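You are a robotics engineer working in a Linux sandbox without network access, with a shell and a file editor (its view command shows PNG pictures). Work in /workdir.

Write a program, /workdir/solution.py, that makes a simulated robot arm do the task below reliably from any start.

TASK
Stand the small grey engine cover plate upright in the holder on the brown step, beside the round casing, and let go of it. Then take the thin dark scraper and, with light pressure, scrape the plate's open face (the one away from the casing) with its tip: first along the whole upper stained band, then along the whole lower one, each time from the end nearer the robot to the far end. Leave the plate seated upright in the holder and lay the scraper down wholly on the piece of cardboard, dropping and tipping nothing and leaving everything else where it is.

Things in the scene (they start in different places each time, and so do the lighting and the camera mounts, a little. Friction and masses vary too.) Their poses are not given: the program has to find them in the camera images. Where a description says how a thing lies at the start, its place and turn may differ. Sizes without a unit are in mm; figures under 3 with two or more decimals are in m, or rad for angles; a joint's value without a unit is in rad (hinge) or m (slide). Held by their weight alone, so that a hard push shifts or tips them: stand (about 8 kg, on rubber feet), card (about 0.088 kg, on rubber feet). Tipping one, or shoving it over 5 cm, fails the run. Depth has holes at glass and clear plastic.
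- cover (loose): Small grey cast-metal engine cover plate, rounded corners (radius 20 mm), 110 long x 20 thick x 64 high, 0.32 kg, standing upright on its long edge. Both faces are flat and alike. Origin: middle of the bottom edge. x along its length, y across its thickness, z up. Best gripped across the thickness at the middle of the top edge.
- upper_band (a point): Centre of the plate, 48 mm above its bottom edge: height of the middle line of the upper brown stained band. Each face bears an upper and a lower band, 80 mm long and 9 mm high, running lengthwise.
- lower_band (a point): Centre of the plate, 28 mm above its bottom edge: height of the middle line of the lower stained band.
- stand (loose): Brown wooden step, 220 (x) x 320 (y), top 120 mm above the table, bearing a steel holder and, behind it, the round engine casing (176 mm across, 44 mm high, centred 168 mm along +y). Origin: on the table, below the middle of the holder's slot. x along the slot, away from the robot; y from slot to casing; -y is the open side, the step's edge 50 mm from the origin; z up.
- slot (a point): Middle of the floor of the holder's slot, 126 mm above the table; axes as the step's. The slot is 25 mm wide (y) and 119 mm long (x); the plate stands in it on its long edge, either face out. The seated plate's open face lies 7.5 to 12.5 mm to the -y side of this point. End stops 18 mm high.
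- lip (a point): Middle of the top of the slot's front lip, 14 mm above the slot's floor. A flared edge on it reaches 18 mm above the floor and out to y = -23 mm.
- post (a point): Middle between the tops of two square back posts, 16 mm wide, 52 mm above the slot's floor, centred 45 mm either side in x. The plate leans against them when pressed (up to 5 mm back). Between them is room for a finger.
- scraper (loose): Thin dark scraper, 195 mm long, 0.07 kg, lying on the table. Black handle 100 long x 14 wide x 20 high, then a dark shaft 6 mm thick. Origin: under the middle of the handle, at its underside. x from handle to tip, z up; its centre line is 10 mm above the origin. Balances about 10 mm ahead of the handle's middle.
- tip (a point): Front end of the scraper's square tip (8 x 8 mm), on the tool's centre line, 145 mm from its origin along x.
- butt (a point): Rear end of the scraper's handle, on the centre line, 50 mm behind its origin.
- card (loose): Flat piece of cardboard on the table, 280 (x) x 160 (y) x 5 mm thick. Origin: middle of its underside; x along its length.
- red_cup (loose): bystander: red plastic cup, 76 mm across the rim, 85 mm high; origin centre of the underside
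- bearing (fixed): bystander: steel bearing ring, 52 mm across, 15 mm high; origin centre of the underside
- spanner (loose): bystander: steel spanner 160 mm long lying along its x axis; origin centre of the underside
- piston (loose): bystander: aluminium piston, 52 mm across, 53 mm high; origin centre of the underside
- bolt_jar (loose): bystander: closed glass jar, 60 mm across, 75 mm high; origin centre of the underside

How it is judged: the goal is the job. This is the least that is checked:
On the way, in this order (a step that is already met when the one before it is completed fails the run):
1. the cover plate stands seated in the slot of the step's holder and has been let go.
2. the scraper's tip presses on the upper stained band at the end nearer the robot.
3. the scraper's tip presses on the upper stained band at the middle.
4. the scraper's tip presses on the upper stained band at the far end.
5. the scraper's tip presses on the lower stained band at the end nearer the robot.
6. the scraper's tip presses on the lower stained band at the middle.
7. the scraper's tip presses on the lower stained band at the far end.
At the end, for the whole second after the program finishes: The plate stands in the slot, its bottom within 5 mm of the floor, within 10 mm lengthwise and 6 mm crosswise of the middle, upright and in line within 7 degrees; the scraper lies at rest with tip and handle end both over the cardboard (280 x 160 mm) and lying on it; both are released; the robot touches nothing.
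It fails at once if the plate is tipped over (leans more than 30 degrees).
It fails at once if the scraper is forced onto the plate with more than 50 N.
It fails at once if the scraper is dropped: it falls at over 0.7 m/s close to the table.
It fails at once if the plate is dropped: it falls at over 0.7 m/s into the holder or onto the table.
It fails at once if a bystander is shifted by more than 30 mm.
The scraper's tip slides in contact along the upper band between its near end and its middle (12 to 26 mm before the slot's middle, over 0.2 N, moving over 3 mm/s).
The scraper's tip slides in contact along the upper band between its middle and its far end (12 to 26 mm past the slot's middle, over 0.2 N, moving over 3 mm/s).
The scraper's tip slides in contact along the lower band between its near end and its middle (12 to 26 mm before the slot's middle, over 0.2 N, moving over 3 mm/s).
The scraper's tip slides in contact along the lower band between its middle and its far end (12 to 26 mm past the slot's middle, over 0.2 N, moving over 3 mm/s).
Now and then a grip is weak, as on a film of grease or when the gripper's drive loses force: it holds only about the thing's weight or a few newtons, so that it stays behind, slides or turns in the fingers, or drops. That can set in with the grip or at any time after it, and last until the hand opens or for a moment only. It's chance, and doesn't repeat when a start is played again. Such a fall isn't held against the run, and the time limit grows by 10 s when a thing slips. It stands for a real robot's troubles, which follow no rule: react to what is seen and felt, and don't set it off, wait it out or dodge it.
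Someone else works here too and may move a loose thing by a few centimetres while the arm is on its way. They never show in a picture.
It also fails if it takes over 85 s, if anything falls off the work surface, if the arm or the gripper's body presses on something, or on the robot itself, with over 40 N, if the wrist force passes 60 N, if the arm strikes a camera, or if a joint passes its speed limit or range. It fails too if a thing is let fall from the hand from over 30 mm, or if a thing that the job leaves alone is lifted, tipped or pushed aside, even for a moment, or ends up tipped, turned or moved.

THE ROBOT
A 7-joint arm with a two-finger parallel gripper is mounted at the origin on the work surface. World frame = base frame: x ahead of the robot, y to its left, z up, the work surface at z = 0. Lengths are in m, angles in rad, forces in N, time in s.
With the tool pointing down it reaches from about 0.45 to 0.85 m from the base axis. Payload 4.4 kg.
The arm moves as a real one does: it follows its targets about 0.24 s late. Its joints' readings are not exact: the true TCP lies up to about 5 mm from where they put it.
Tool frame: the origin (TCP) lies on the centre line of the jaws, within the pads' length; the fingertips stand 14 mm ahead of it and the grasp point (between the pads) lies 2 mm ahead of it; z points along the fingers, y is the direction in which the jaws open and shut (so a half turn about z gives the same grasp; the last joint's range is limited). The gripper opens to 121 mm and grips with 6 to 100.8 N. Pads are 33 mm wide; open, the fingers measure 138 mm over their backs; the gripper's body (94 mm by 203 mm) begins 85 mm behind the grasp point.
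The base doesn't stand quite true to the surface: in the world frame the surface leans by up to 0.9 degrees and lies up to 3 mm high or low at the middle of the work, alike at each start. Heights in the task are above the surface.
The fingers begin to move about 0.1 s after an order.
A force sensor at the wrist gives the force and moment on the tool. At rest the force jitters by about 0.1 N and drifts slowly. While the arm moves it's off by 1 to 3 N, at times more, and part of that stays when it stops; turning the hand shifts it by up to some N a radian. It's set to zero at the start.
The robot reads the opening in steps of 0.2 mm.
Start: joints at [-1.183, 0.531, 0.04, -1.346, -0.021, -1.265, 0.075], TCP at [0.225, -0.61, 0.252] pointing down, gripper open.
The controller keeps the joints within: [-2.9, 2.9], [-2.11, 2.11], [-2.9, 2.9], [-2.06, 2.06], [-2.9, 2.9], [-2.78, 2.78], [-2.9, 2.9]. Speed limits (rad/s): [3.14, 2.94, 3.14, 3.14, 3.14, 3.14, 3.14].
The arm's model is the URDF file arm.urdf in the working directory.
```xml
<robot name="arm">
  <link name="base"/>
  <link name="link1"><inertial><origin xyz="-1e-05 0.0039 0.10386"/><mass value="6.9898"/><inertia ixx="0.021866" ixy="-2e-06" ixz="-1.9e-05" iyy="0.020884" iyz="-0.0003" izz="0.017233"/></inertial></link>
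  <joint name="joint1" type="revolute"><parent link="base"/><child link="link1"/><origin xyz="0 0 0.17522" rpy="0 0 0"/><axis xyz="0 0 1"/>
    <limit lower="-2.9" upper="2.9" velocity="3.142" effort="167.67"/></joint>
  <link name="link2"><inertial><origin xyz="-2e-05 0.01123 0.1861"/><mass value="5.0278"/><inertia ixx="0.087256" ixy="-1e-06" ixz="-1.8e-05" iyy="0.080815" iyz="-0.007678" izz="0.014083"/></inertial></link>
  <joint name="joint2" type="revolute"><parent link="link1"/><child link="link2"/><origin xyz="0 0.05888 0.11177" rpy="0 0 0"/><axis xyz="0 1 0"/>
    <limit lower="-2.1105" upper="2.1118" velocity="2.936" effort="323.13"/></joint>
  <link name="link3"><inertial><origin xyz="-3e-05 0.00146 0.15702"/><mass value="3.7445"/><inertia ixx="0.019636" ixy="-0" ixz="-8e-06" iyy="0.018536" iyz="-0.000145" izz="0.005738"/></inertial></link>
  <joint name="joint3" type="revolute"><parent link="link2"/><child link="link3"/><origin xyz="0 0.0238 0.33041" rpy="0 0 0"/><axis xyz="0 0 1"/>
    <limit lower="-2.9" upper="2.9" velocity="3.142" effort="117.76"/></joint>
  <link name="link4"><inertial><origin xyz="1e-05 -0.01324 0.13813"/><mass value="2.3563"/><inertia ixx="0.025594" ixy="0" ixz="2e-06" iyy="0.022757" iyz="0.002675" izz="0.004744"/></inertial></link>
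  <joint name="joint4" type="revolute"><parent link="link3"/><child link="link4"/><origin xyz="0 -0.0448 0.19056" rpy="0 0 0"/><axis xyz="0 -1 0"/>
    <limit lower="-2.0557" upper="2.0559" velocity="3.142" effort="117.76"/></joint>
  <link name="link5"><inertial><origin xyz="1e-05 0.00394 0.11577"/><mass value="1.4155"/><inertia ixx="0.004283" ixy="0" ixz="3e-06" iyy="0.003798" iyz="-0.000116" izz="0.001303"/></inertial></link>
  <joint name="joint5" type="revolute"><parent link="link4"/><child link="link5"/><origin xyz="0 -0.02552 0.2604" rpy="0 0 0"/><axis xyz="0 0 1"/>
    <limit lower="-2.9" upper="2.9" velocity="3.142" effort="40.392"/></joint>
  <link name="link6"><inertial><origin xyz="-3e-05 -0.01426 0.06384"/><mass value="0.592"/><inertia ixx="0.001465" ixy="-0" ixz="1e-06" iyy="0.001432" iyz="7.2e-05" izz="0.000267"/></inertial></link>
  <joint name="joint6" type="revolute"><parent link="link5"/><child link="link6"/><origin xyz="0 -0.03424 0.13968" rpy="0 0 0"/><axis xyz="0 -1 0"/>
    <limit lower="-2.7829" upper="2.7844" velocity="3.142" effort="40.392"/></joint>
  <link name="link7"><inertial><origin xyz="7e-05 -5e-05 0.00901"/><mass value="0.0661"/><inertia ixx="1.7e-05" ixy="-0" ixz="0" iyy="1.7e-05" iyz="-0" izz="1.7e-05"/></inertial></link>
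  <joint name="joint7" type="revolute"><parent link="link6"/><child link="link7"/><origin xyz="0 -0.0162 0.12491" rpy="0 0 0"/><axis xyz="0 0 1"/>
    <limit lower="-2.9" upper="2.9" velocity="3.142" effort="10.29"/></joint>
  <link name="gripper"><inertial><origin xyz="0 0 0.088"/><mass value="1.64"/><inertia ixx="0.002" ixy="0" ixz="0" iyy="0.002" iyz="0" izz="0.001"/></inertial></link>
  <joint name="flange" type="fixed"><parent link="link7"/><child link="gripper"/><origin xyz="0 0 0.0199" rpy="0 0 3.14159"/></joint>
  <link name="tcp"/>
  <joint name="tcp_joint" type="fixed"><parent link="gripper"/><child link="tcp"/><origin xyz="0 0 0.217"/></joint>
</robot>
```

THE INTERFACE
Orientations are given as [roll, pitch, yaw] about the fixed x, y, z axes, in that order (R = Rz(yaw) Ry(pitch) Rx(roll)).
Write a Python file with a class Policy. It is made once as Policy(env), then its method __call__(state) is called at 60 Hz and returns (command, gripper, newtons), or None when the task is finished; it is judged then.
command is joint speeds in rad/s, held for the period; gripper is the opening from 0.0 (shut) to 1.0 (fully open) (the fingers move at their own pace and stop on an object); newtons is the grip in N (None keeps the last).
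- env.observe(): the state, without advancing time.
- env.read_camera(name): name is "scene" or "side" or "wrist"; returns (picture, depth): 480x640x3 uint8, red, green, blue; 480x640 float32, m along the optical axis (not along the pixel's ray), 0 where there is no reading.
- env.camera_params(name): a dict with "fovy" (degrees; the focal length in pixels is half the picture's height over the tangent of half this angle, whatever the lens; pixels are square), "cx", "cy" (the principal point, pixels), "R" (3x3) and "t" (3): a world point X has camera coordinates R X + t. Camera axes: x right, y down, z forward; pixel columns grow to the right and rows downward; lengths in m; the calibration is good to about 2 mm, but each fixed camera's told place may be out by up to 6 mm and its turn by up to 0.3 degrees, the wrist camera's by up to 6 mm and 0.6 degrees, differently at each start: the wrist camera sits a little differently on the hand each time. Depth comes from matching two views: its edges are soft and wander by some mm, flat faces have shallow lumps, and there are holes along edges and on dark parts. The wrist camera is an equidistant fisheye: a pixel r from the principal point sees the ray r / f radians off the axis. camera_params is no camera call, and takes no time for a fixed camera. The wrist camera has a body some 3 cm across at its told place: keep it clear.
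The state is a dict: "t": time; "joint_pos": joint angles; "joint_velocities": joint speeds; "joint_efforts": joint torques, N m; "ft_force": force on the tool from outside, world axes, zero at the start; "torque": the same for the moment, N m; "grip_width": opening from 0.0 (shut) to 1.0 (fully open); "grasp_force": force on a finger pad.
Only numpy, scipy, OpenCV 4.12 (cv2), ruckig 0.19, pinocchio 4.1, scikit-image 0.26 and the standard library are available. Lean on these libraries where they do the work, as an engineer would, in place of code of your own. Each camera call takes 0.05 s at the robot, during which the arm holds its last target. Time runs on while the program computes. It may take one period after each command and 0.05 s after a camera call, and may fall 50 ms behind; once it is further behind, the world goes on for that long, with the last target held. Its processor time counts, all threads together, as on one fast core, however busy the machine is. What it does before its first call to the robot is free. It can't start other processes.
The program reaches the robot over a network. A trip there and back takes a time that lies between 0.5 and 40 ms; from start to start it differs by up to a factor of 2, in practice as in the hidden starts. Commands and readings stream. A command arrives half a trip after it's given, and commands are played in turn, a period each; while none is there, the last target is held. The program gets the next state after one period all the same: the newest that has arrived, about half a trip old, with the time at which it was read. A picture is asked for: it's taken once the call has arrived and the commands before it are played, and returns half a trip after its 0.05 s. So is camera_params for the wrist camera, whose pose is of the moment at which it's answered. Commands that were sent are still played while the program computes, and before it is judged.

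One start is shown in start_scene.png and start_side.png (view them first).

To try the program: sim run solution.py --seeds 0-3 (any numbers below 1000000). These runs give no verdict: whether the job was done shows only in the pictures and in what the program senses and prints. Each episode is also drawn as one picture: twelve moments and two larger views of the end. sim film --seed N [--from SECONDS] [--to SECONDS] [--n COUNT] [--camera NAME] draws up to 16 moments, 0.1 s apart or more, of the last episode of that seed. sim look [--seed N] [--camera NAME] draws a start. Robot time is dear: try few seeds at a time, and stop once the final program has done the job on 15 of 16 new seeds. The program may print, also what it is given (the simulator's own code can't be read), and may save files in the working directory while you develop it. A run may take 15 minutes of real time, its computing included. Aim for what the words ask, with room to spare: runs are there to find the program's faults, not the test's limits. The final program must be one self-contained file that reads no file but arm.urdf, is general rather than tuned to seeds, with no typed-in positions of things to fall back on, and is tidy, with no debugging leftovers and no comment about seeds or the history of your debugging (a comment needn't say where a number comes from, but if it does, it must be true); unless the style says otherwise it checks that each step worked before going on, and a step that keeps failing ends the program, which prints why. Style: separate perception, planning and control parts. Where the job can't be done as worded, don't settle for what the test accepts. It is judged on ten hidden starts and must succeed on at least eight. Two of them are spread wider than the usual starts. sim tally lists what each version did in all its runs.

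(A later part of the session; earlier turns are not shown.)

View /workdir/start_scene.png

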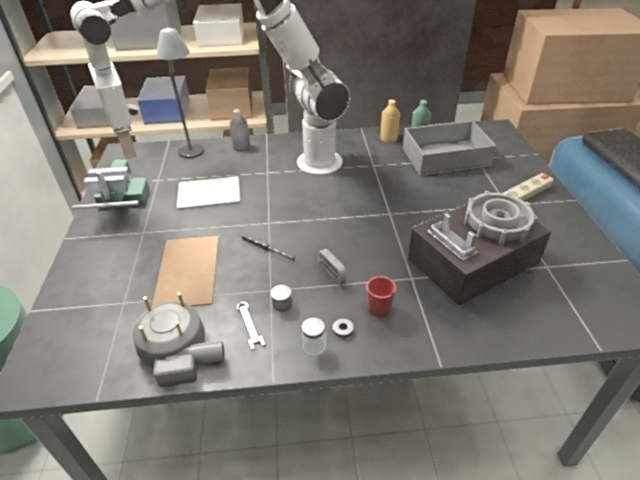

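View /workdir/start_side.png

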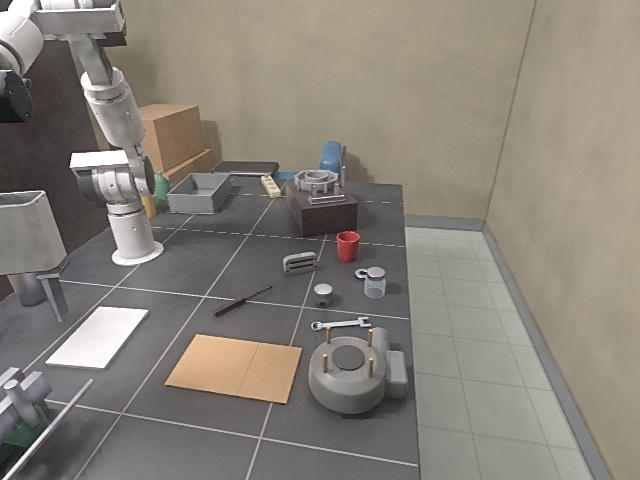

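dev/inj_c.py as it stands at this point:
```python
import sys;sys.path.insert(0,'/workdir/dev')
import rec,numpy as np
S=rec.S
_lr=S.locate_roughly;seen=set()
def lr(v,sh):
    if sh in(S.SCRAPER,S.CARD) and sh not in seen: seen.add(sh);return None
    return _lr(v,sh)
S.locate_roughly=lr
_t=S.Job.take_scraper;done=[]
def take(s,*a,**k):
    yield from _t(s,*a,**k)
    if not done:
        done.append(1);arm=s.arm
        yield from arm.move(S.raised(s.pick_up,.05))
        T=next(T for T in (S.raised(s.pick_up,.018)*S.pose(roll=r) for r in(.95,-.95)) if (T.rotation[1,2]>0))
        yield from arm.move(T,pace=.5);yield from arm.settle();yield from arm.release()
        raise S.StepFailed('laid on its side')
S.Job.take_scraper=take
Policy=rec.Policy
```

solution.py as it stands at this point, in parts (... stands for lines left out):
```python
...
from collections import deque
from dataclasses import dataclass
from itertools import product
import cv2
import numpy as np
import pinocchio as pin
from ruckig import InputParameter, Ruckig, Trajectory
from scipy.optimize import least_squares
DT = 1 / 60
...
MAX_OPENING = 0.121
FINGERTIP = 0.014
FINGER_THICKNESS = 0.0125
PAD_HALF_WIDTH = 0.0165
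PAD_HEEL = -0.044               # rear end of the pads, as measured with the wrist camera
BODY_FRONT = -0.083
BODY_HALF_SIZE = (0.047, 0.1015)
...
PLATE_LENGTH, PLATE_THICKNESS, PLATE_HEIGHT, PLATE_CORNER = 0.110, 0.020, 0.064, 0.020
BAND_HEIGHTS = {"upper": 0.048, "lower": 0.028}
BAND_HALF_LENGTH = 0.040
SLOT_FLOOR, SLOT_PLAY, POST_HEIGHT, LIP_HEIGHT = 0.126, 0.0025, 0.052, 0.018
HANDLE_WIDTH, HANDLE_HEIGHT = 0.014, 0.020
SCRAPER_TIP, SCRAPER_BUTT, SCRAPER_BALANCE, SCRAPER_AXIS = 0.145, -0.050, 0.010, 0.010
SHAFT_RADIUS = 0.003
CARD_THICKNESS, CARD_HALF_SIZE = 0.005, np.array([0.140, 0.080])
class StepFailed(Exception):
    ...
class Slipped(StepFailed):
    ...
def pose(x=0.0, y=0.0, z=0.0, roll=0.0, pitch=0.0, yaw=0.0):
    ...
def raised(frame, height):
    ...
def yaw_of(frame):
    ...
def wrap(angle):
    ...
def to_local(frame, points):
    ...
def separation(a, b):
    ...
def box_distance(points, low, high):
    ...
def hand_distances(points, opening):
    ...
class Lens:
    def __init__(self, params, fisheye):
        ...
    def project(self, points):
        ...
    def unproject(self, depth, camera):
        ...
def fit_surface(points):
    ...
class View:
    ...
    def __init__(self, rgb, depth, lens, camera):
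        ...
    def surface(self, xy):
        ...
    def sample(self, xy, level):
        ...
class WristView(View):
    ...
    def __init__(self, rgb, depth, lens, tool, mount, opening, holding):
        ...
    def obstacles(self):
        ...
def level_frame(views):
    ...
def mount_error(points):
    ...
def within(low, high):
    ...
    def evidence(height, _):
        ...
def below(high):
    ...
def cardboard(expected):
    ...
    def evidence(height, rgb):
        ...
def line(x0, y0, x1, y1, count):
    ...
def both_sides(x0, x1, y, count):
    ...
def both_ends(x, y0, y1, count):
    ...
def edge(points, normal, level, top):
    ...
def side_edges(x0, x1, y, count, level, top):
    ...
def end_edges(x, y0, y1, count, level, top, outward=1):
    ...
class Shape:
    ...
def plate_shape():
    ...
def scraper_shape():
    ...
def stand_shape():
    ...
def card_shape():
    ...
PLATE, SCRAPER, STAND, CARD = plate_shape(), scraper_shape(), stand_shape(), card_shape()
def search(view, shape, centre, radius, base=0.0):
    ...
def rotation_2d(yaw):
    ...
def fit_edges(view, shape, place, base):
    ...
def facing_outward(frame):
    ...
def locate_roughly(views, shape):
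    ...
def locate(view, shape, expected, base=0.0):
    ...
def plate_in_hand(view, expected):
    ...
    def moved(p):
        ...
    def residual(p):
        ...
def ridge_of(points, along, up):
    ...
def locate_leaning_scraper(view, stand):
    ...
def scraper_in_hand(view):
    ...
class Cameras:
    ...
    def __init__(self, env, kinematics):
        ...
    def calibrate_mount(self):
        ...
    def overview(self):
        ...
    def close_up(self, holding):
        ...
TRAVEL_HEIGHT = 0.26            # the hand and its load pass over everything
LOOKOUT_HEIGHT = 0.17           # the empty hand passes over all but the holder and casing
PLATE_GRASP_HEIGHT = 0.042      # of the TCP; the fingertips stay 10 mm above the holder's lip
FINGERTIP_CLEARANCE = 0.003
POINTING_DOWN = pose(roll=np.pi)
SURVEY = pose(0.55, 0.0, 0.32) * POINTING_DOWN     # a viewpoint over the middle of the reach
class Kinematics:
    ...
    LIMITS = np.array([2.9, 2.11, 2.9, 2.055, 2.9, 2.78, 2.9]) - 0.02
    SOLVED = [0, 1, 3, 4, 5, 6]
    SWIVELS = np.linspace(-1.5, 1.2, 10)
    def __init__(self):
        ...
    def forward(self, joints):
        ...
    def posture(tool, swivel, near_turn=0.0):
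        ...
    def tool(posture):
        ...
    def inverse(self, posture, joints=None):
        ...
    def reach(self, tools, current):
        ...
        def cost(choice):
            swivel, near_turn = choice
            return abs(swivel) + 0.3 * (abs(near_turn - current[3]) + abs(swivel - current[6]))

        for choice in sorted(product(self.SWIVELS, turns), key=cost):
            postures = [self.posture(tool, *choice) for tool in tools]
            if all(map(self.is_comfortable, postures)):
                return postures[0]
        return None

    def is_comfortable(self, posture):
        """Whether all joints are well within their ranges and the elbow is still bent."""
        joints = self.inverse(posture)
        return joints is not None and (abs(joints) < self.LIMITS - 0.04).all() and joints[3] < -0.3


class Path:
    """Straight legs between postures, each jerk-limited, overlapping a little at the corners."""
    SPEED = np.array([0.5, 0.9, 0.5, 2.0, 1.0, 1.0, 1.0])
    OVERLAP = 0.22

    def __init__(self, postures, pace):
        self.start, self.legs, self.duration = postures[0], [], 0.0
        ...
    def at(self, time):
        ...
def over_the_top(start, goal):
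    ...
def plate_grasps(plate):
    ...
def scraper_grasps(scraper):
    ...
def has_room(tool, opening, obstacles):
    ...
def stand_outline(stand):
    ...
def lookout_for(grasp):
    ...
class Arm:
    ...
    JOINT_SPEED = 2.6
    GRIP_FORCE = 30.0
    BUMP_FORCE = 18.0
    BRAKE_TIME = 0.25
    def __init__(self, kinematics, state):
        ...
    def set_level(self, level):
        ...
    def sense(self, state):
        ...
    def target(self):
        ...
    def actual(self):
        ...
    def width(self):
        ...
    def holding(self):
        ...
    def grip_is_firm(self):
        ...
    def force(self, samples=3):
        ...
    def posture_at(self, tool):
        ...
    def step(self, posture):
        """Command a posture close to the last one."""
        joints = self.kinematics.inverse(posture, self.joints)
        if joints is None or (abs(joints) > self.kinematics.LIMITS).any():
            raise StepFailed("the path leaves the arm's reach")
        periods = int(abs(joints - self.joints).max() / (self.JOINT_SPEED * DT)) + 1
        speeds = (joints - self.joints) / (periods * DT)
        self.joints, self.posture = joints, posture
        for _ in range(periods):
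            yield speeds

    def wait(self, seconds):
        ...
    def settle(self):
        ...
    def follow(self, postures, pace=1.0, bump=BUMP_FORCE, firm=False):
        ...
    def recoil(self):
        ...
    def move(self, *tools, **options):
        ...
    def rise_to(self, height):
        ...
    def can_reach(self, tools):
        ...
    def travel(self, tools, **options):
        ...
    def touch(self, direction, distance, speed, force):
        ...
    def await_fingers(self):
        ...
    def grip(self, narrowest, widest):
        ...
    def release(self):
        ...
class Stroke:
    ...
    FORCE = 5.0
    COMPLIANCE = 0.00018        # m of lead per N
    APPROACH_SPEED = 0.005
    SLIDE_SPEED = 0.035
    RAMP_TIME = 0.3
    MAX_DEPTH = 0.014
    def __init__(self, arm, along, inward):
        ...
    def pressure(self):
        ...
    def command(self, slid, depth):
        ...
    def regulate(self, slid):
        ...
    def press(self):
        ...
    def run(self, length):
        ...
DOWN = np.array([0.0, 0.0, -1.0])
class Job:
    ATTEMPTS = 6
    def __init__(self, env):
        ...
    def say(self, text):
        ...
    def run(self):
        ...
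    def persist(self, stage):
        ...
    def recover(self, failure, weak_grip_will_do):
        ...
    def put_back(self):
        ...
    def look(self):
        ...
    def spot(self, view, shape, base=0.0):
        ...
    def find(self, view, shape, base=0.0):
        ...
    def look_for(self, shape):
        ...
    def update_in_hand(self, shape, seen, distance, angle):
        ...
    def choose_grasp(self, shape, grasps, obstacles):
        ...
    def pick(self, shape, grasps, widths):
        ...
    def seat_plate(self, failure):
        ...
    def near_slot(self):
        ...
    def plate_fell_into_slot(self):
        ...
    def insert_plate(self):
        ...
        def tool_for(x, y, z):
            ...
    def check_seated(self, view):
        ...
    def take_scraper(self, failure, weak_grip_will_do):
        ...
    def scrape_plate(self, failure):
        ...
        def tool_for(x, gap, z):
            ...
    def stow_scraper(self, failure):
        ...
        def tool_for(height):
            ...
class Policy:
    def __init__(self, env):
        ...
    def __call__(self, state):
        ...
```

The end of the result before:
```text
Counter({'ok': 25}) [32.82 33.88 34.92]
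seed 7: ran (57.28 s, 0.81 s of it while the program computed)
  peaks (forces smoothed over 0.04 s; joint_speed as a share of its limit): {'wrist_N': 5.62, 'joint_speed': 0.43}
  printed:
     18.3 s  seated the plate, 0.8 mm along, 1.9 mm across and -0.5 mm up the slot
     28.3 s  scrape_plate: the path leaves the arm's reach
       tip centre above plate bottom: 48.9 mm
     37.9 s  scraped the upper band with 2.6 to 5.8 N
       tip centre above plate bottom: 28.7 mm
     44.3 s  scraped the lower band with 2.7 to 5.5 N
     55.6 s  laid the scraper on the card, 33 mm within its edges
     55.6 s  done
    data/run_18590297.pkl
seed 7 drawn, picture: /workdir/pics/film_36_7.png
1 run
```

```bash
cd /workdir; sed -i 's/if (T.rotation\[1,2\]>0))/if T.rotation[:2,2]@T.translation[:2]<0)/; s/^S.locate_roughly=lr//' dev/inj_c.py; sim run dev/inj_c.py --seeds 1; python3 -c "
exec(open('dev/ld.py').read())
d,k,V=load();grips(d);show(V[8:11],(0,.03))
for v in V[6:]: print(f2(locate(v,SCRAPER,pose(.6,-.07))),f2(scraper_in_hand(v)))"
```

View /workdir/pics/a.png

```text
seed 1: stopped at 28.97 s: the arm or the gripper's body pressed on something with over 40 N (28.97 s, 0.35 s of it while the program computed)
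  peaks (forces smoothed over 0.04 s; joint_speed as a share of its limit): {'wrist_N': 66.65, 'joint_speed': 0.55}
  printed:
     18.4 s  seated the plate, 0.9 mm along, 1.8 mm across and -0.0 mm up the slot
     28.1 s  scrape_plate: laid on its side
     28.9 s  scrape_plate: the path leaves the arm's reach
seed 1 drawn, picture: /workdir/pics/film_37_1.png
1 run
0.08:0.0(w121.0) 6.80:29.9(w19.9) 16.46:0.0(w20.5) 25.58:30.0(w13.8) 53.87:0.0(w14.4) 
[ 510.02 -100.92    2.49    0.      0.    -45.66] None
[ 506.87 -102.78    4.77    0.      0.    -43.31] None
[ 506.44 -100.47   -0.9     0.      0.    -44.51] None
[ 507.73 -101.36   -0.88    0.      0.    -44.37] None
None [-11.09   0.54  17.86 180.    -0.26  -0.67]
None [-10.97   0.22  18.17 180.    -0.12  -0.45]
None [-10.94   0.18  17.87 180.    -0.29  -0.41]
None [-11.02  -0.25  18.08 180.    -0.12  -0.08]
None [-11.73  -0.26  18.16 180.    -0.1   -0.08]
None [-11.76   1.11  18.49 180.     0.    -0.86]
None [-11.86  -0.53  17.79 180.    -0.3    0.07]
None None
```

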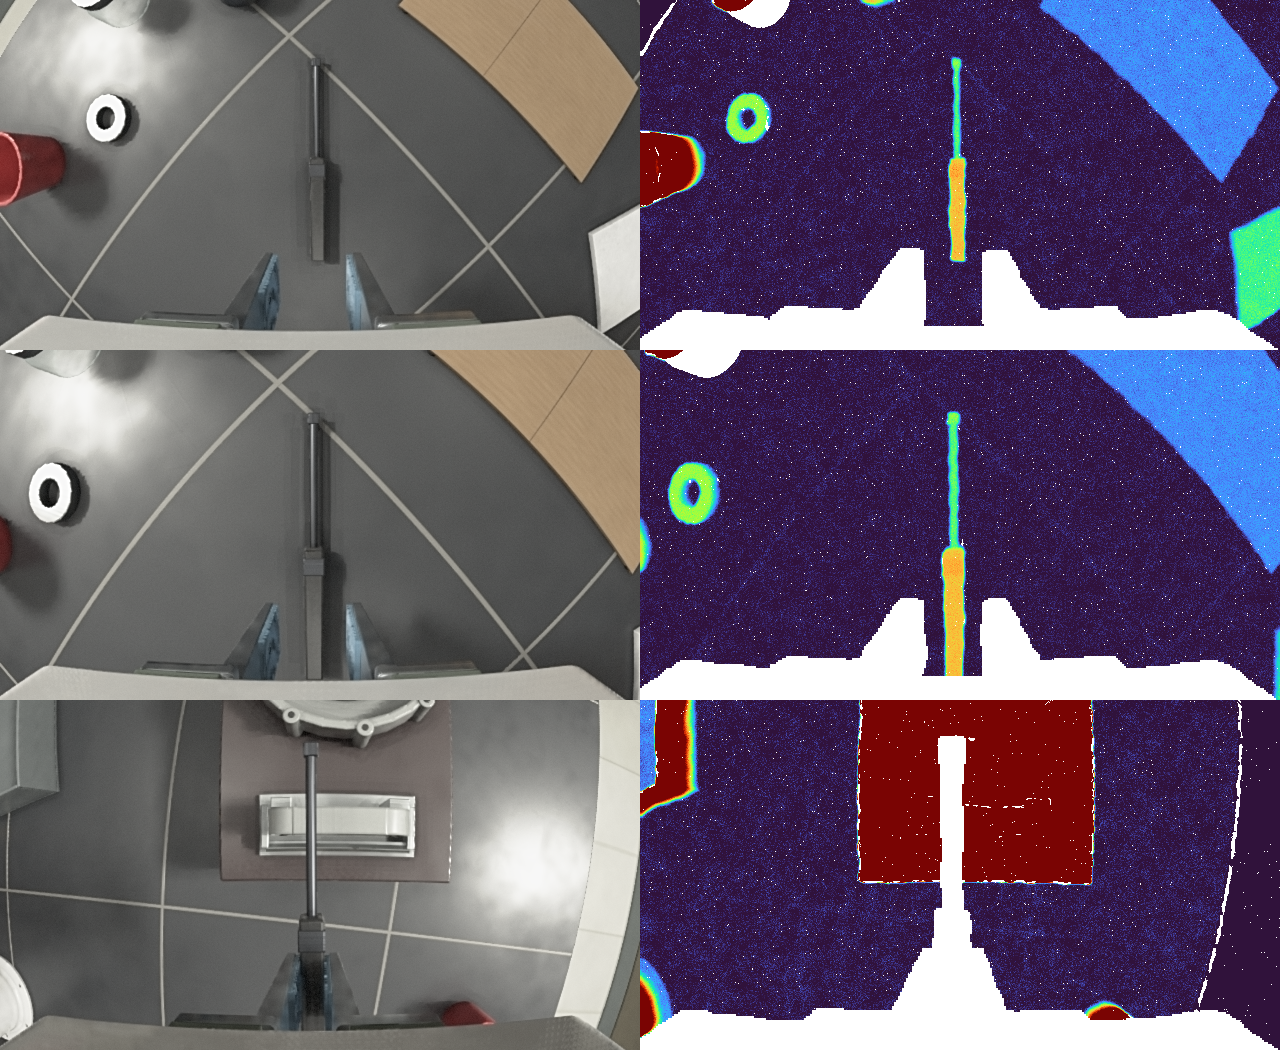

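```bash
cd /workdir; sim film --seed 1 --from 26.5 --to 28.97 --n 6 --camera scene
```

View /workdir/pics/film_37_1.png

```text
picture: /workdir/pics/part_3_1.png
```

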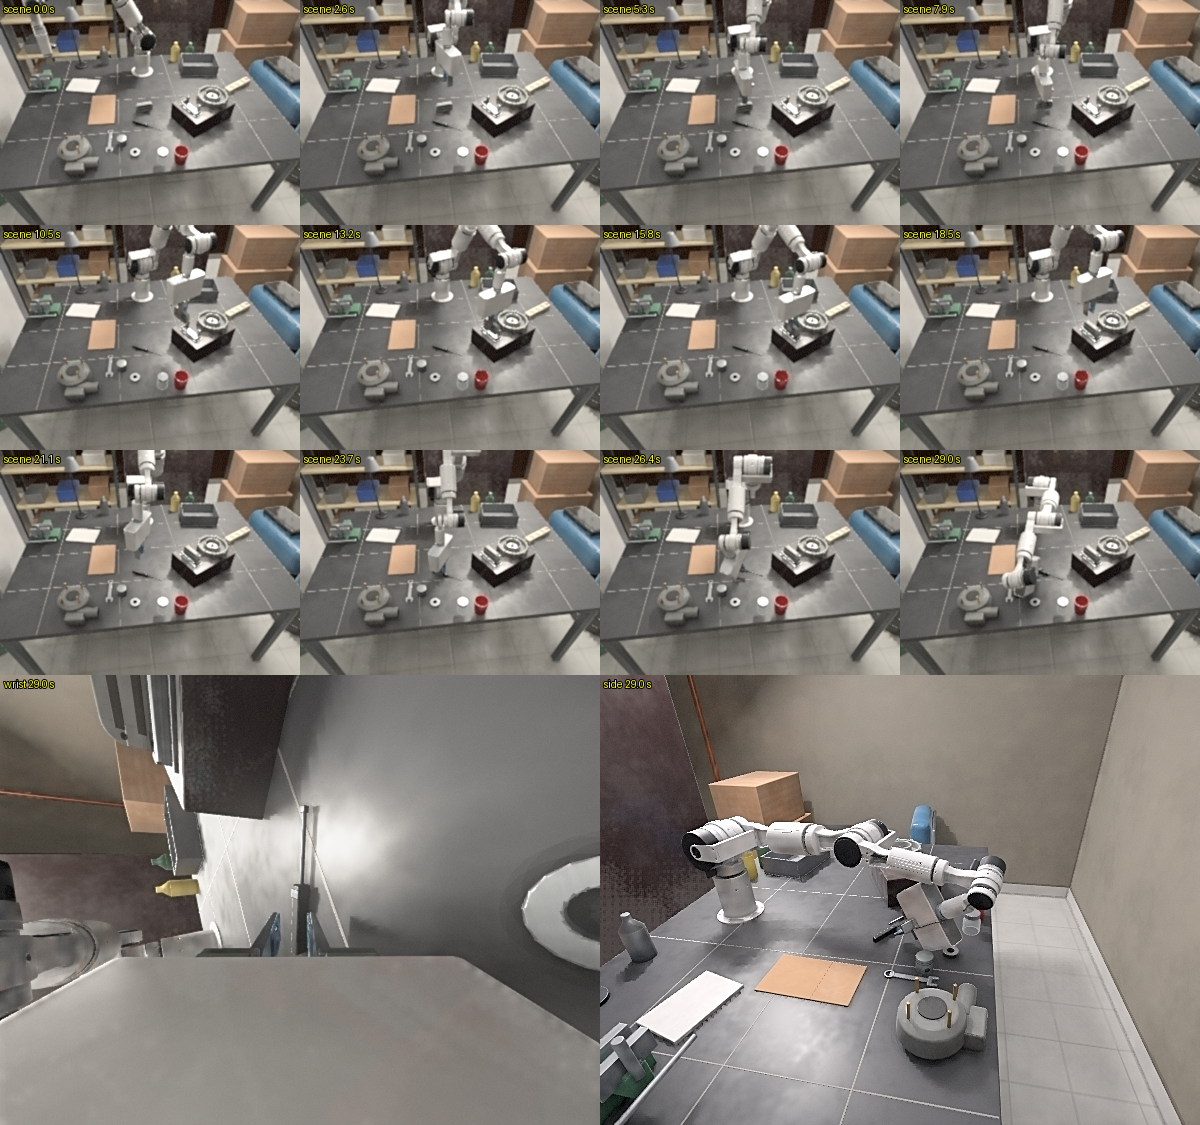

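```bash
cd /workdir; python3 - <<'E'
s=open('solution.py').read()
def rep(a,b):
    global s
    assert s.count(a)==1,a
    s=s.replace(a,b)
rep('''            if all(map(self.is_comfortable, postures)):''','''            if all(self.is_allowed(self.inverse(posture), margin=0.04) for posture in postures):''')
a=s.index("    def is_comfortable");b=s.index("class Path")
s=s[:a]+'''    def is_allowed(self, joints, margin=0.0):
        """Whether there are joint angles, all within range, with the elbow still bent."""
        return (joints is not None and (abs(joints) < self.LIMITS - margin).all()
                and joints[3] < -0.2 - 3 * margin)


'''+s[b:]
rep("        if joints is None or (abs(joints) > self.kinematics.LIMITS).any():","        if not self.kinematics.is_allowed(joints):")
open('solution.py','w').write(s)
E
sed -i 's/S.raised(s.pick_up,.018)/S.raised(s.pick_up,.04)/; s/if T.rotation\[:2,2\]@T.translation\[:2\]<0)/if T.rotation[1,2]>0)/; s/S.raised(s.pick_up,.05)/S.raised(s.pick_up,.07)/' dev/inj_c.py; sim run dev/inj_c.py --seeds 12; python3 -c "
exec(open('dev/ld.py').read())
d,k,V=load();grips(d);show(V[8:12],(0,.03))
for v in V[6:]: print(f2(locate(v,SCRAPER,pose(.517,-.12))),f2(scraper_in_hand(v)))"
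```

```text
seed 12: ran (64.18 s, 0.69 s of it while the program computed)
  peaks (forces smoothed over 0.04 s; joint_speed as a share of its limit): {'wrist_N': 8.17, 'joint_speed': 0.62}
  printed:
     18.8 s  seated the plate, 1.4 mm along, 1.2 mm across and 0.2 mm up the slot
     28.8 s  scrape_plate: laid on its side
       tip centre above plate bottom: 47.9 mm
     47.1 s  scraped the upper band with 3.1 to 5.5 N
       tip centre above plate bottom: 27.8 mm
     53.6 s  scraped the lower band with 2.7 to 5.5 N
     62.7 s  laid the scraper on the card, 34 mm within its edges
     62.7 s  done
    data/run_18829632.pkl
seed 12 drawn, picture: /workdir/pics/film_38_12.png
1 run
0.13:0.0(w121.0) 7.35:30.0(w19.9) 16.97:0.0(w20.5) 24.43:30.0(w13.8) 28.48:0.5(w14.4) 37.15:30.0(w13.8) 60.99:0.0(w14.4) 
[ 517.   -120.03    5.38    0.      0.    -17.07] None
[ 517.84 -120.4     5.84    0.      0.    -16.8 ] None
[537.14 -66.46   6.47   0.     0.   -16.65] None
[537.07 -64.15   5.68   0.     0.   -19.37] None
[537.48 -64.07   5.86   0.     0.   -19.46] None
None [-11.4    0.12  17.46 180.    -0.19  -0.06]
None [-10.28  -0.64  17.44 180.    -0.24   0.17]
None [-10.56   0.15  17.27 180.    -0.37  -0.08]
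None [-11.5   -2.13  17.61 180.    -0.11   1.2 ]
None [-11.62   0.02  16.92 180.    -0.44   0.  ]
None None
```

```bash
cd /workdir; python3 -c "
exec(open('dev/ld.py').read())
d,k,V=load()
for v in V[6:8]:
  T=locate(v,SCRAPER,pose(.517,-.12));L=to_local(T,v.points);h=v.height
  hd=np.where((abs(L[...,0])<.053)&(abs(L[...,1])<.012),h*.7,0).astype('f4');hd=cv2.dilate(np.nan_to_num(hd),np.ones((1,7),np.uint8))
  h2=np.where((L[...,0]>.053)&(L[...,0]<.15)&(abs(L[...,1])<.01),h*10/13,h);h2=np.where((abs(L[...,0])<.053)&(abs(L[...,1])<.016),hd,h2);h2[np.isnan(h)]=np.nan
  v.height=h2.astype('f4');print(f2(T),f2(locate(v,SCRAPER,pose(.517,-.12))))"
sim run solution.py --seeds 100-107
```

```text
[ 517.   -120.03    5.38    0.      0.    -17.07] [ 516.65 -120.82    5.33    0.      0.    -16.5 ]
[ 517.84 -120.4     5.84    0.      0.    -16.8 ] [ 517.31 -120.53    5.97    0.      0.    -16.67]
seed 100: ran (52.53 s, 0.53 s of it while the program computed)
  peaks (forces smoothed over 0.04 s; joint_speed as a share of its limit): {'wrist_N': 7.43, 'joint_speed': 0.64}
  printed:
     19.0 s  seated the plate, -0.6 mm along, 2.2 mm across and 0.3 mm up the slot
     35.6 s  scraped the upper band with 3.8 to 6.2 N
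     41.4 s  scraped the lower band with 2.7 to 5.5 N
     51.2 s  laid the scraper on the card, 42 mm within its edges
     51.2 s  done
seed 101: ran (52.14 s, 0.58 s of it while the program computed)
  peaks (forces smoothed over 0.04 s; joint_speed as a share of its limit): {'wrist_N': 5.24, 'joint_speed': 0.66}
  printed:
     18.8 s  seated the plate, 0.1 mm along, 2.0 mm across and -0.1 mm up the slot
     34.5 s  scraped the upper band with 3.6 to 5.3 N
     41.1 s  scraped the lower band with 3.3 to 5.4 N
     50.8 s  laid the scraper on the card, 43 mm within its edges
     50.8 s  done
seed 102: ran (51.89 s, 0.57 s of it while the program computed)
  peaks (forces smoothed over 0.04 s; joint_speed as a share of its limit): {'wrist_N': 10.09, 'joint_speed': 0.61}; upsets: ['cover was moved 26 mm at 2.7 s']
  printed:
     18.9 s  seated the plate, 1.1 mm along, 2.2 mm across and 0.2 mm up the slot
     34.4 s  scraped the upper band with 2.7 to 5.4 N
     41.0 s  scraped the lower band with 4.5 to 6.0 N
     50.5 s  laid the scraper on the card, 36 mm within its edges
     50.5 s  done
seed 103: ran (52.87 s, 0.62 s of it while the program computed)
  peaks (forces smoothed over 0.04 s; joint_speed as a share of its limit): {'wrist_N': 5.65, 'joint_speed': 0.53}; upsets: ['cover was moved 18 mm at 2.1 s']
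  printed:
     18.8 s  seated the plate, 0.2 mm along, 1.9 mm across and -0.0 mm up the slot
     34.8 s  scraped the upper band with 2.9 to 4.8 N
     41.8 s  scraped the lower band with 3.4 to 5.5 N
     51.5 s  laid the scraper on the card, 42 mm within its edges
     51.5 s  done
seed 104: ran (59.29 s, 0.41 s of it while the program computed)
  peaks (forces smoothed over 0.04 s; joint_speed as a share of its limit): {'wrist_N': 7.63, 'joint_speed': 0.64}
  printed:
     18.8 s  seated the plate, 0.7 mm along, 2.2 mm across and 0.1 mm up the slot
     24.8 s  scrape_plate: the grip gave way
     42.6 s  scraped the upper band with 3.3 to 6.3 N
     48.3 s  scraped the lower band with 3.1 to 6.1 N
     57.9 s  laid the scraper on the card, 41 mm within its edges
     57.9 s  done
seed 105: ran (52.52 s, 0.64 s of it while the program computed)
  peaks (forces smoothed over 0.04 s; joint_speed as a share of its limit): {'wrist_N': 7.45, 'joint_speed': 0.6}; upsets: ['cover was moved 29 mm at 3.0 s']
  printed:
     18.6 s  seated the plate, -0.2 mm along, 1.3 mm across and 0.2 mm up the slot
     35.0 s  scraped the upper band with 1.6 to 5.4 N
     41.2 s  scraped the lower band with 1.9 to 5.2 N
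     51.2 s  laid the scraper on the card, 41 mm within its edges
     51.2 s  done
seed 106: ran (52.2 s, 0.59 s of it while the program computed)
  peaks (forces smoothed over 0.04 s; joint_speed as a share of its limit): {'wrist_N': 6.34, 'joint_speed': 0.66}
  printed:
     18.1 s  seated the plate, 1.2 mm along, 1.6 mm across and -0.1 mm up the slot
     34.5 s  scraped the upper band with 3.2 to 5.4 N
     40.9 s  scraped the lower band with 3.4 to 5.2 N
     50.8 s  laid the scraper on the card, 40 mm within its edges
     50.8 s  done
seed 107: ran (54.48 s, 0.56 s of it while the program computed)
  peaks (forces smoothed over 0.04 s; joint_speed as a share of its limit): {'wrist_N': 5.02, 'joint_speed': 0.64}
  printed:
     18.4 s  seated the plate, 1.5 mm along, 1.3 mm across and 0.0 mm up the slot
     36.5 s  scraped the upper band with 2.8 to 5.7 N
     43.2 s  scraped the lower band with 1.8 to 5.0 N
     53.1 s  laid the scraper on the card, 34 mm within its edges
     53.1 s  done
seed 100 drawn, picture: /workdir/pics/film_46_100.png
seed 101 drawn, picture: /workdir/pics/film_46_101.png
seed 102 drawn, picture: /workdir/pics/film_46_102.png
seed 103 drawn, picture: /workdir/pics/film_46_103.png
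seed 104 drawn, picture: /workdir/pics/film_46_104.png
seed 105 drawn, picture: /workdir/pics/film_46_105.png
seed 106 drawn, picture: /workdir/pics/film_46_106.png
seed 107 drawn, picture: /workdir/pics/film_46_107.png
8 run
```

```bash
cd /workdir; cat > dev/mont.py <<'E'
import cv2,glob,sys,numpy as np,os
rows=[]
for s in range(int(sys.argv[1]),int(sys.argv[1])+8):
    im=cv2.imread(max(glob.glob('pics/film_*_%d.png'%s),key=os.path.getmtime))
    a=im[50:200,40:280];b=im[500:650,940:1180];c=im[780:1080,700:1080]
    rows.append(np.hstack([np.vstack([a,b]),cv2.resize(im[700:1000,150:450],(200,300)),c]))
cv2.imwrite('pics/a.png',np.vstack([np.hstack(rows[i:i+2]) for i in range(0,8,2)]))
E
python3 dev/mont.py 100
```

View /workdir/pics/a.png

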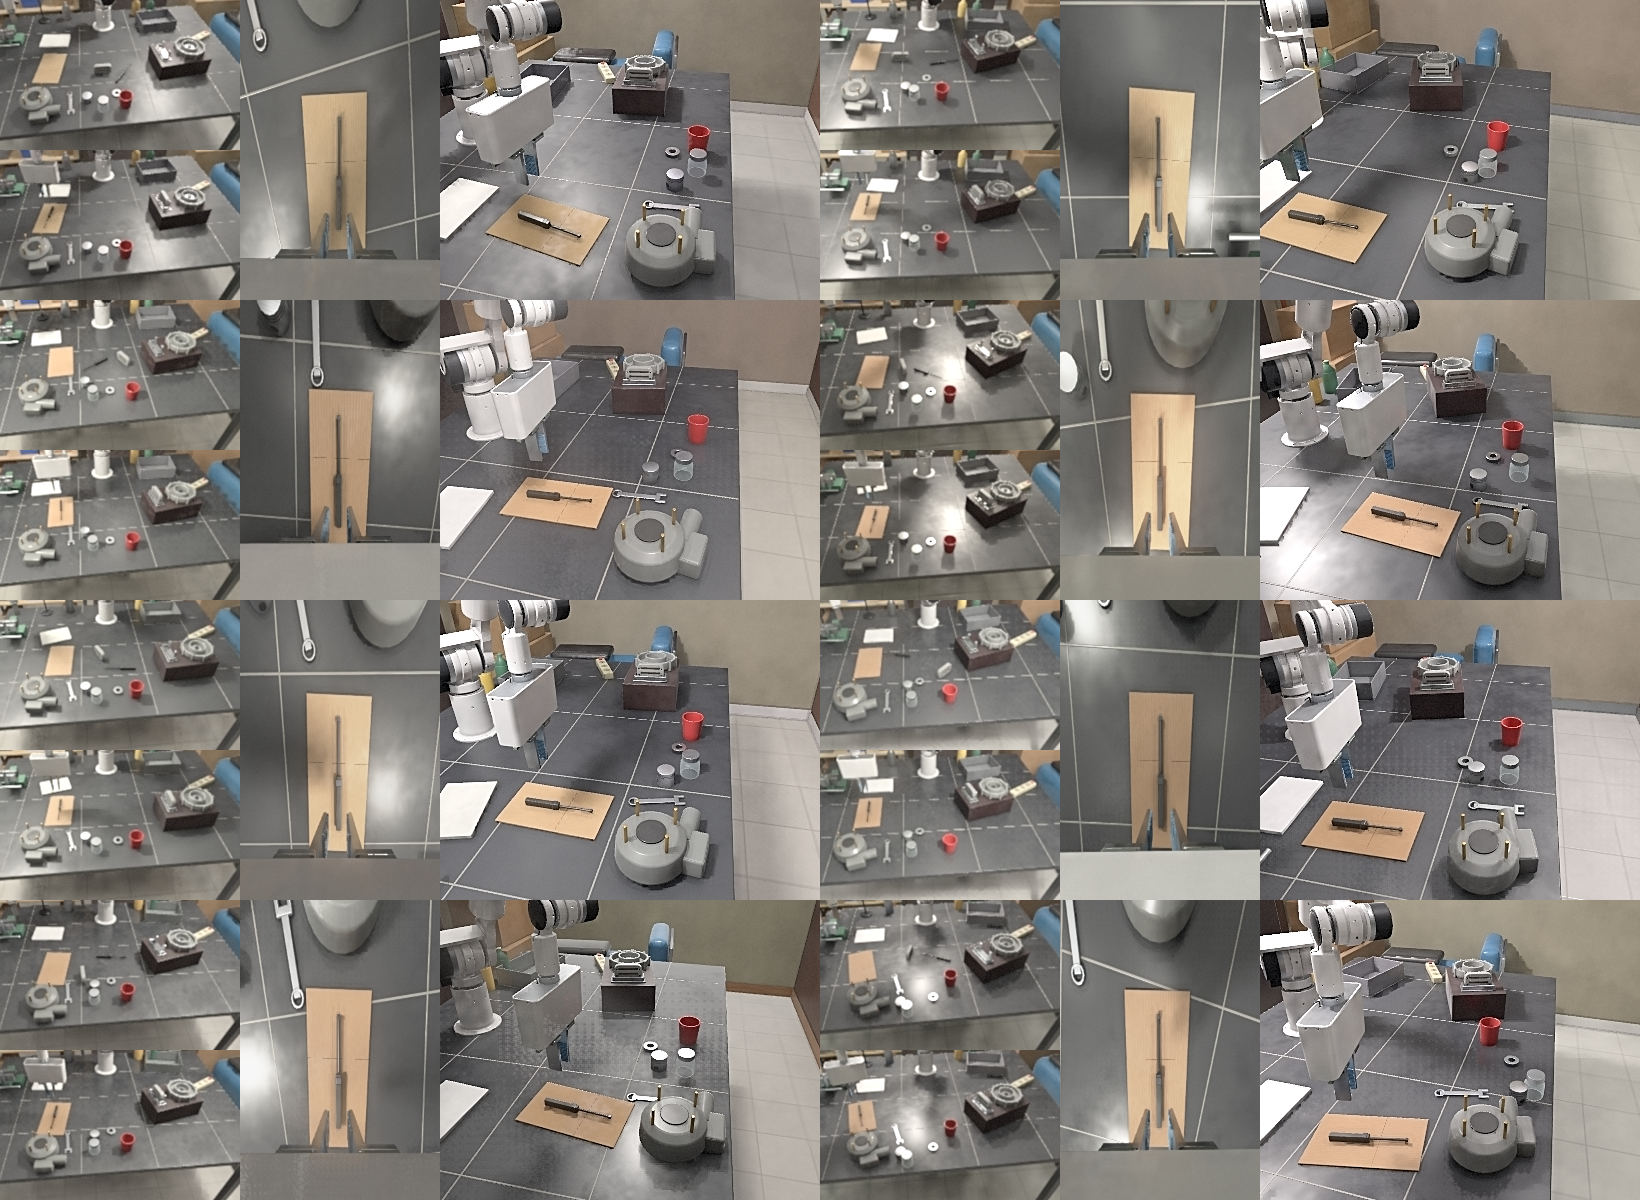

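```bash
cd /workdir; sim run solution.py --seeds 108-115 | grep -v drawn; python3 dev/mont.py 108
```

View /workdir/pics/a.png

```text
seed 108: ran (53.15 s, 0.88 s of it while the program computed)
  peaks (forces smoothed over 0.04 s; joint_speed as a share of its limit): {'wrist_N': 6.61, 'joint_speed': 0.57}; upsets: ['cover was moved 27 mm at 2.8 s']
  printed:
     19.0 s  seated the plate, -0.3 mm along, 1.8 mm across and -0.4 mm up the slot
     35.6 s  scraped the upper band with 3.8 to 6.1 N
     42.0 s  scraped the lower band with 3.0 to 5.8 N
     51.8 s  laid the scraper on the card, 42 mm within its edges
     51.8 s  done
seed 109: ran (53.08 s, 0.95 s of it while the program computed)
  peaks (forces smoothed over 0.04 s; joint_speed as a share of its limit): {'wrist_N': 6.66, 'joint_speed': 0.64}
  printed:
     19.3 s  seated the plate, 0.9 mm along, 2.9 mm across and -0.1 mm up the slot
     35.8 s  scraped the upper band with 2.8 to 6.3 N
     42.2 s  scraped the lower band with 3.2 to 4.6 N
     51.7 s  laid the scraper on the card, 41 mm within its edges
     51.7 s  done
seed 110: ran (53.15 s, 0.97 s of it while the program computed)
  peaks (forces smoothed over 0.04 s; joint_speed as a share of its limit): {'wrist_N': 5.66, 'joint_speed': 0.59}
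  printed:
     19.2 s  seated the plate, -0.4 mm along, 1.5 mm across and -0.2 mm up the slot
     35.8 s  scraped the upper band with 2.7 to 4.7 N
     42.5 s  scraped the lower band with 1.8 to 4.3 N
     51.8 s  laid the scraper on the card, 42 mm within its edges
     51.8 s  done
seed 111: ran (60.29 s, 0.91 s of it while the program computed)
  peaks (forces smoothed over 0.04 s; joint_speed as a share of its limit): {'wrist_N': 7.07, 'joint_speed': 0.66}
  printed:
     18.9 s  seated the plate, -0.0 mm along, 1.3 mm across and 0.0 mm up the slot
     25.6 s  scrape_plate: the grip gave way
     43.1 s  scraped the upper band with 4.2 to 7.2 N
     49.1 s  scraped the lower band with 3.0 to 5.7 N
     58.9 s  laid the scraper on the card, 43 mm within its edges
     58.9 s  done
seed 112: ran (58.91 s, 0.67 s of it while the program computed)
  peaks (forces smoothed over 0.04 s; joint_speed as a share of its limit): {'wrist_N': 12.52, 'joint_speed': 0.64}
  printed:
      7.3 s  seat_plate: the grip gave way
     25.7 s  seated the plate, 1.2 mm along, 0.8 mm across and -0.5 mm up the slot
     41.8 s  scraped the upper band with 2.6 to 5.4 N
     47.9 s  scraped the lower band with 2.9 to 5.2 N
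     57.6 s  laid the scraper on the card, 42 mm within its edges
     57.6 s  done
seed 113: ran (56.04 s, 0.95 s of it while the program computed)
  peaks (forces smoothed over 0.04 s; joint_speed as a share of its limit): {'wrist_N': 6.41, 'joint_speed': 0.58}
  printed:
     19.5 s  seated the plate, -0.2 mm along, 2.8 mm across and -0.2 mm up the slot
     29.6 s  scrape_plate: the grip gave way
     38.4 s  scraped the upper band with 2.4 to 5.3 N
     44.9 s  scraped the lower band with 1.8 to 5.5 N
     54.6 s  laid the scraper on the card, 34 mm within its edges
     54.6 s  done
seed 114: ran (53.89 s, 0.77 s of it while the program computed)
  peaks (forces smoothed over 0.04 s; joint_speed as a share of its limit): {'wrist_N': 6.13, 'joint_speed': 0.64}
  printed:
     19.1 s  seated the plate, -0.5 mm along, 1.8 mm across and -0.2 mm up the slot
     36.1 s  scraped the upper band with 2.7 to 4.8 N
     42.8 s  scraped the lower band with 2.5 to 5.3 N
     52.5 s  laid the scraper on the card, 32 mm within its edges
     52.5 s  done
seed 115: ran (59.11 s, 0.84 s of it while the program computed)
  peaks (forces smoothed over 0.04 s; joint_speed as a share of its limit): {'wrist_N': 9.69, 'joint_speed': 0.65}
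  printed:
      7.4 s  seat_plate: the grip gave way
     25.8 s  seated the plate, 1.1 mm along, 1.3 mm across and -0.2 mm up the slot
     41.5 s  scraped the upper band with 2.1 to 4.5 N
     47.9 s  scraped the lower band with 1.8 to 4.8 N
     57.7 s  laid the scraper on the card, 41 mm within its edges
     57.7 s  done
8 run
```

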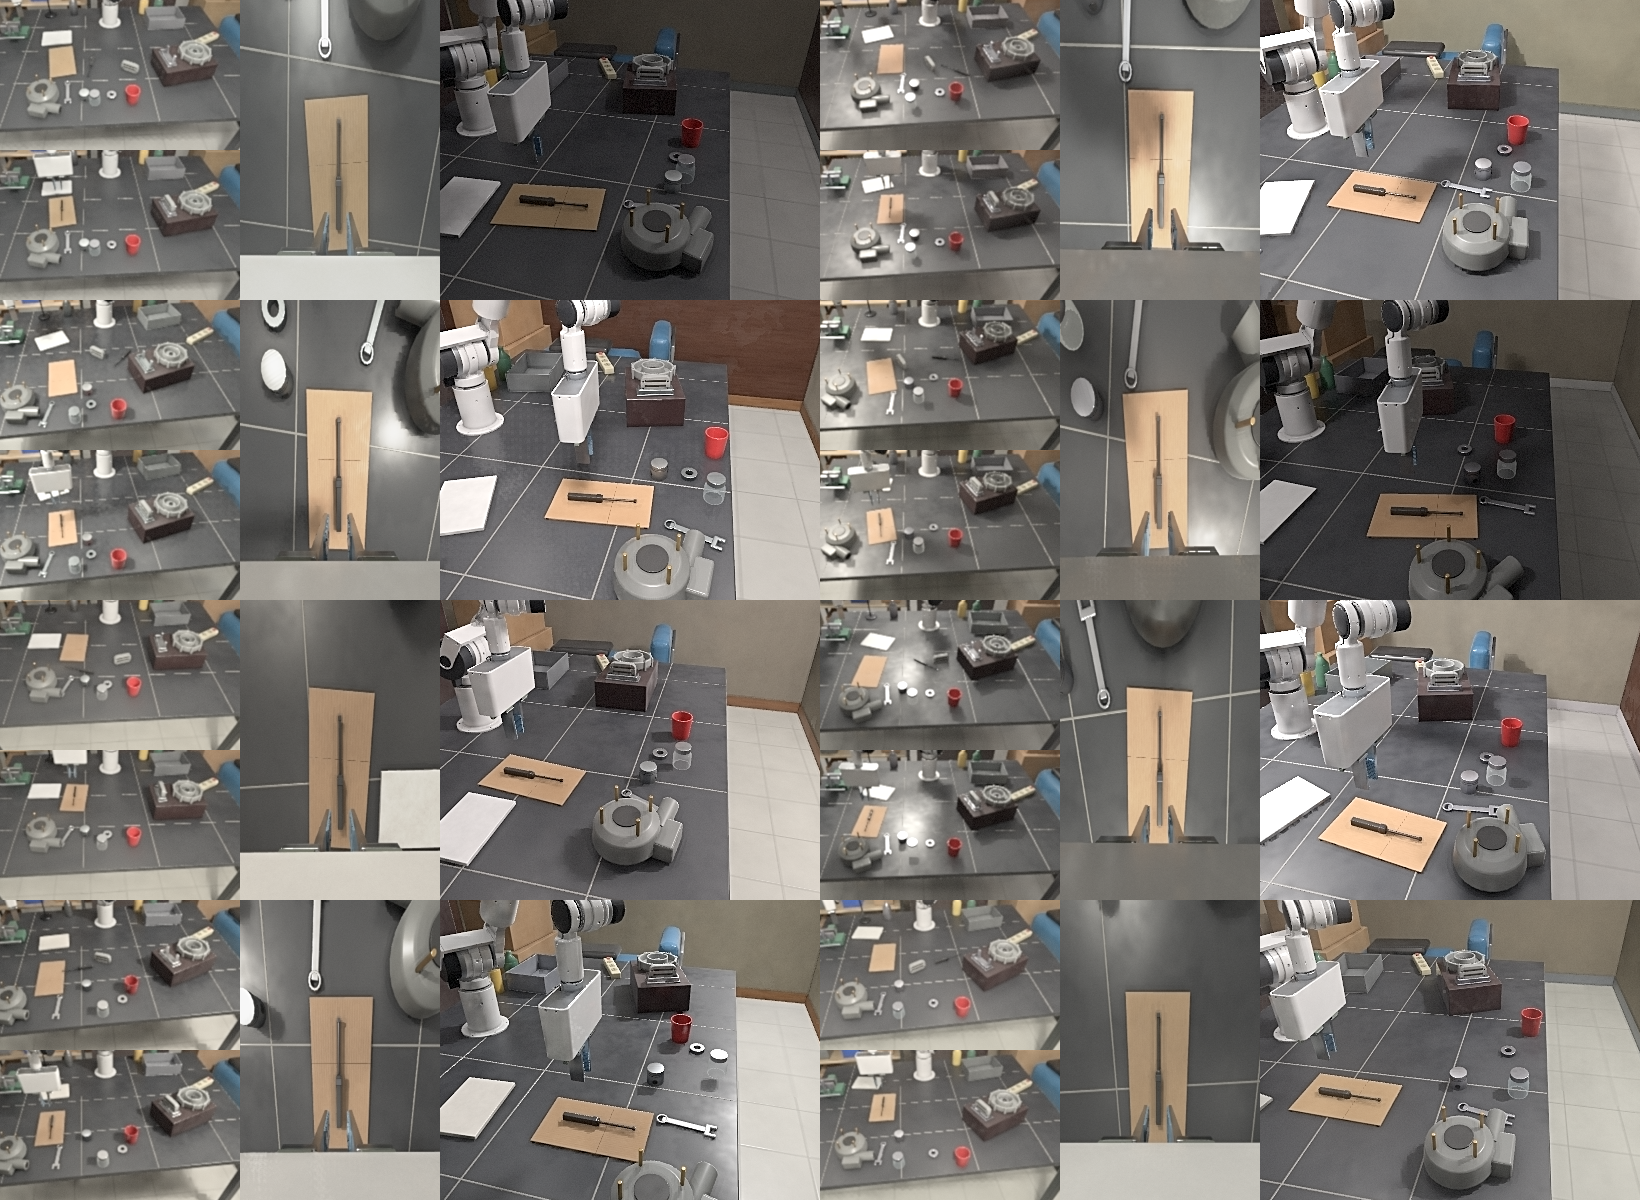

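```bash
cd /workdir; grep -n -i "debug\|seed\|pickle\|open(" solution.py; python3 - <<'E'
import ast,re
s=open('solution.py').read();t=ast.parse(s)
names={n.name for n in ast.walk(t) if isinstance(n,(ast.FunctionDef,ast.ClassDef))}|{n.id for n in ast.walk(t) if isinstance(n,ast.Name) and isinstance(n.ctx,ast.Store)}
print('used once:',[n for n in names if len(re.findall(r'\b%s\b'%n,s))<2], len(s.splitlines()))
E
grep -n "#" solution.py | grep -v -- "-----"; sim tally | tail -25; rm -rf data __pycache__
```

```text
used once: ['Policy', '__call__'] 1249
20:# The hand, in the tool frame.
25:PAD_HEEL = -0.044               # rear end of the pads, as measured with the wrist camera
29:# The things, in their own frames.
88:# Perception
343:            # Hidden probes don't vote; a wholly hidden patch gets a middling score.
467:        # The crest is a straight line with one step down, where the handle meets the shaft.
524:# Planning
527:TRAVEL_HEIGHT = 0.26            # the hand and its load pass over everything
528:LOOKOUT_HEIGHT = 0.17           # the empty hand passes over all but the holder and casing
529:PLATE_GRASP_HEIGHT = 0.042      # of the TCP; the fingertips stay 10 mm above the holder's lip
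532:SURVEY = pose(0.55, 0.0, 0.32) * POINTING_DOWN     # a viewpoint over the middle of the reach
695:# Control
855:    COMPLIANCE = 0.00018        # m of lead per N
911:# The job
924:        self.poses = {}         # last known pose of each thing; None if it has not been seen
925:        self.in_hand = None     # pose of the held thing in the tool frame
926:        self.pick_up = None     # tool pose at which it was taken
927:        self.first_depth = 0.0  # how far ahead of the TCP its underside was then
955:        yield from arm.wait(0.25)       # the arm and the fingers come to rest
978:    # Looking
1026:    # Taking things
1041:        except StepFailed:      # the rough poses may overstate how tight it is
1068:    # The plate
1146:    # The scraper
1162:        overhead = (-0.05, 0.135)   # gap and height at which the camera sees both tip and plate
1179:        self.poses[PLATE].rotation = self.poses[STAND].rotation     # the posts line it up
version 1, dev/cap.py: 12 runs, on seeds 0-11; peak wrist force 0 N, highest fall 0 mm, largest shift of a thing to be left alone 0 mm
version 2, dev/survey.py: 2 runs, on seeds 1,4; peak wrist force 3 N, highest fall 0 mm, largest shift of a thing to be left alone 0 mm
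version 3, dev/rec.py: 5 runs, on seeds 1; peak wrist force 16 N, highest fall 0 mm, largest shift of a thing to be left alone 0 mm
version 4, dev/rec.py: 12 runs, on seeds 0,2-7,9,11-13; peak wrist force 26 N, highest fall 0 mm, largest shift of a thing to be left alone 0 mm
version 5, dev/inj_a.py: 1 runs, on seeds 8; peak wrist force 12 N, highest fall 185 mm, largest shift of a thing to be left alone 0 mm
version 6, dev/inj_b.py: 2 runs, on seeds 9; peak wrist force 37 N, highest fall 98 mm, largest shift of a thing to be left alone 0 mm
version 7, dev/inj_a.py: 1 runs, on seeds 10; peak wrist force 5 N, highest fall 0 mm, largest shift of a thing to be left alone 0 mm
version 8, dev/inj_c.py: 1 runs, on seeds 7; peak wrist force 6 N, highest fall 0 mm, largest shift of a thing to be left alone 0 mm
version 9, dev/inj_c.py: 1 runs, on seeds 1; peak wrist force 67 N, highest fall 7 mm, largest shift of a thing to be left alone 19 mm
version 10, dev/inj_c.py: 1 runs, on seeds 12; peak wrist force 8 N, highest fall 18 mm, largest shift of a thing to be left alone 0 mm
version 11, solution.py as it stands: 16 runs, on seeds 100-115; peak wrist force 12 N, highest fall 0 mm, largest shift of a thing to be left alone 0 mm
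```

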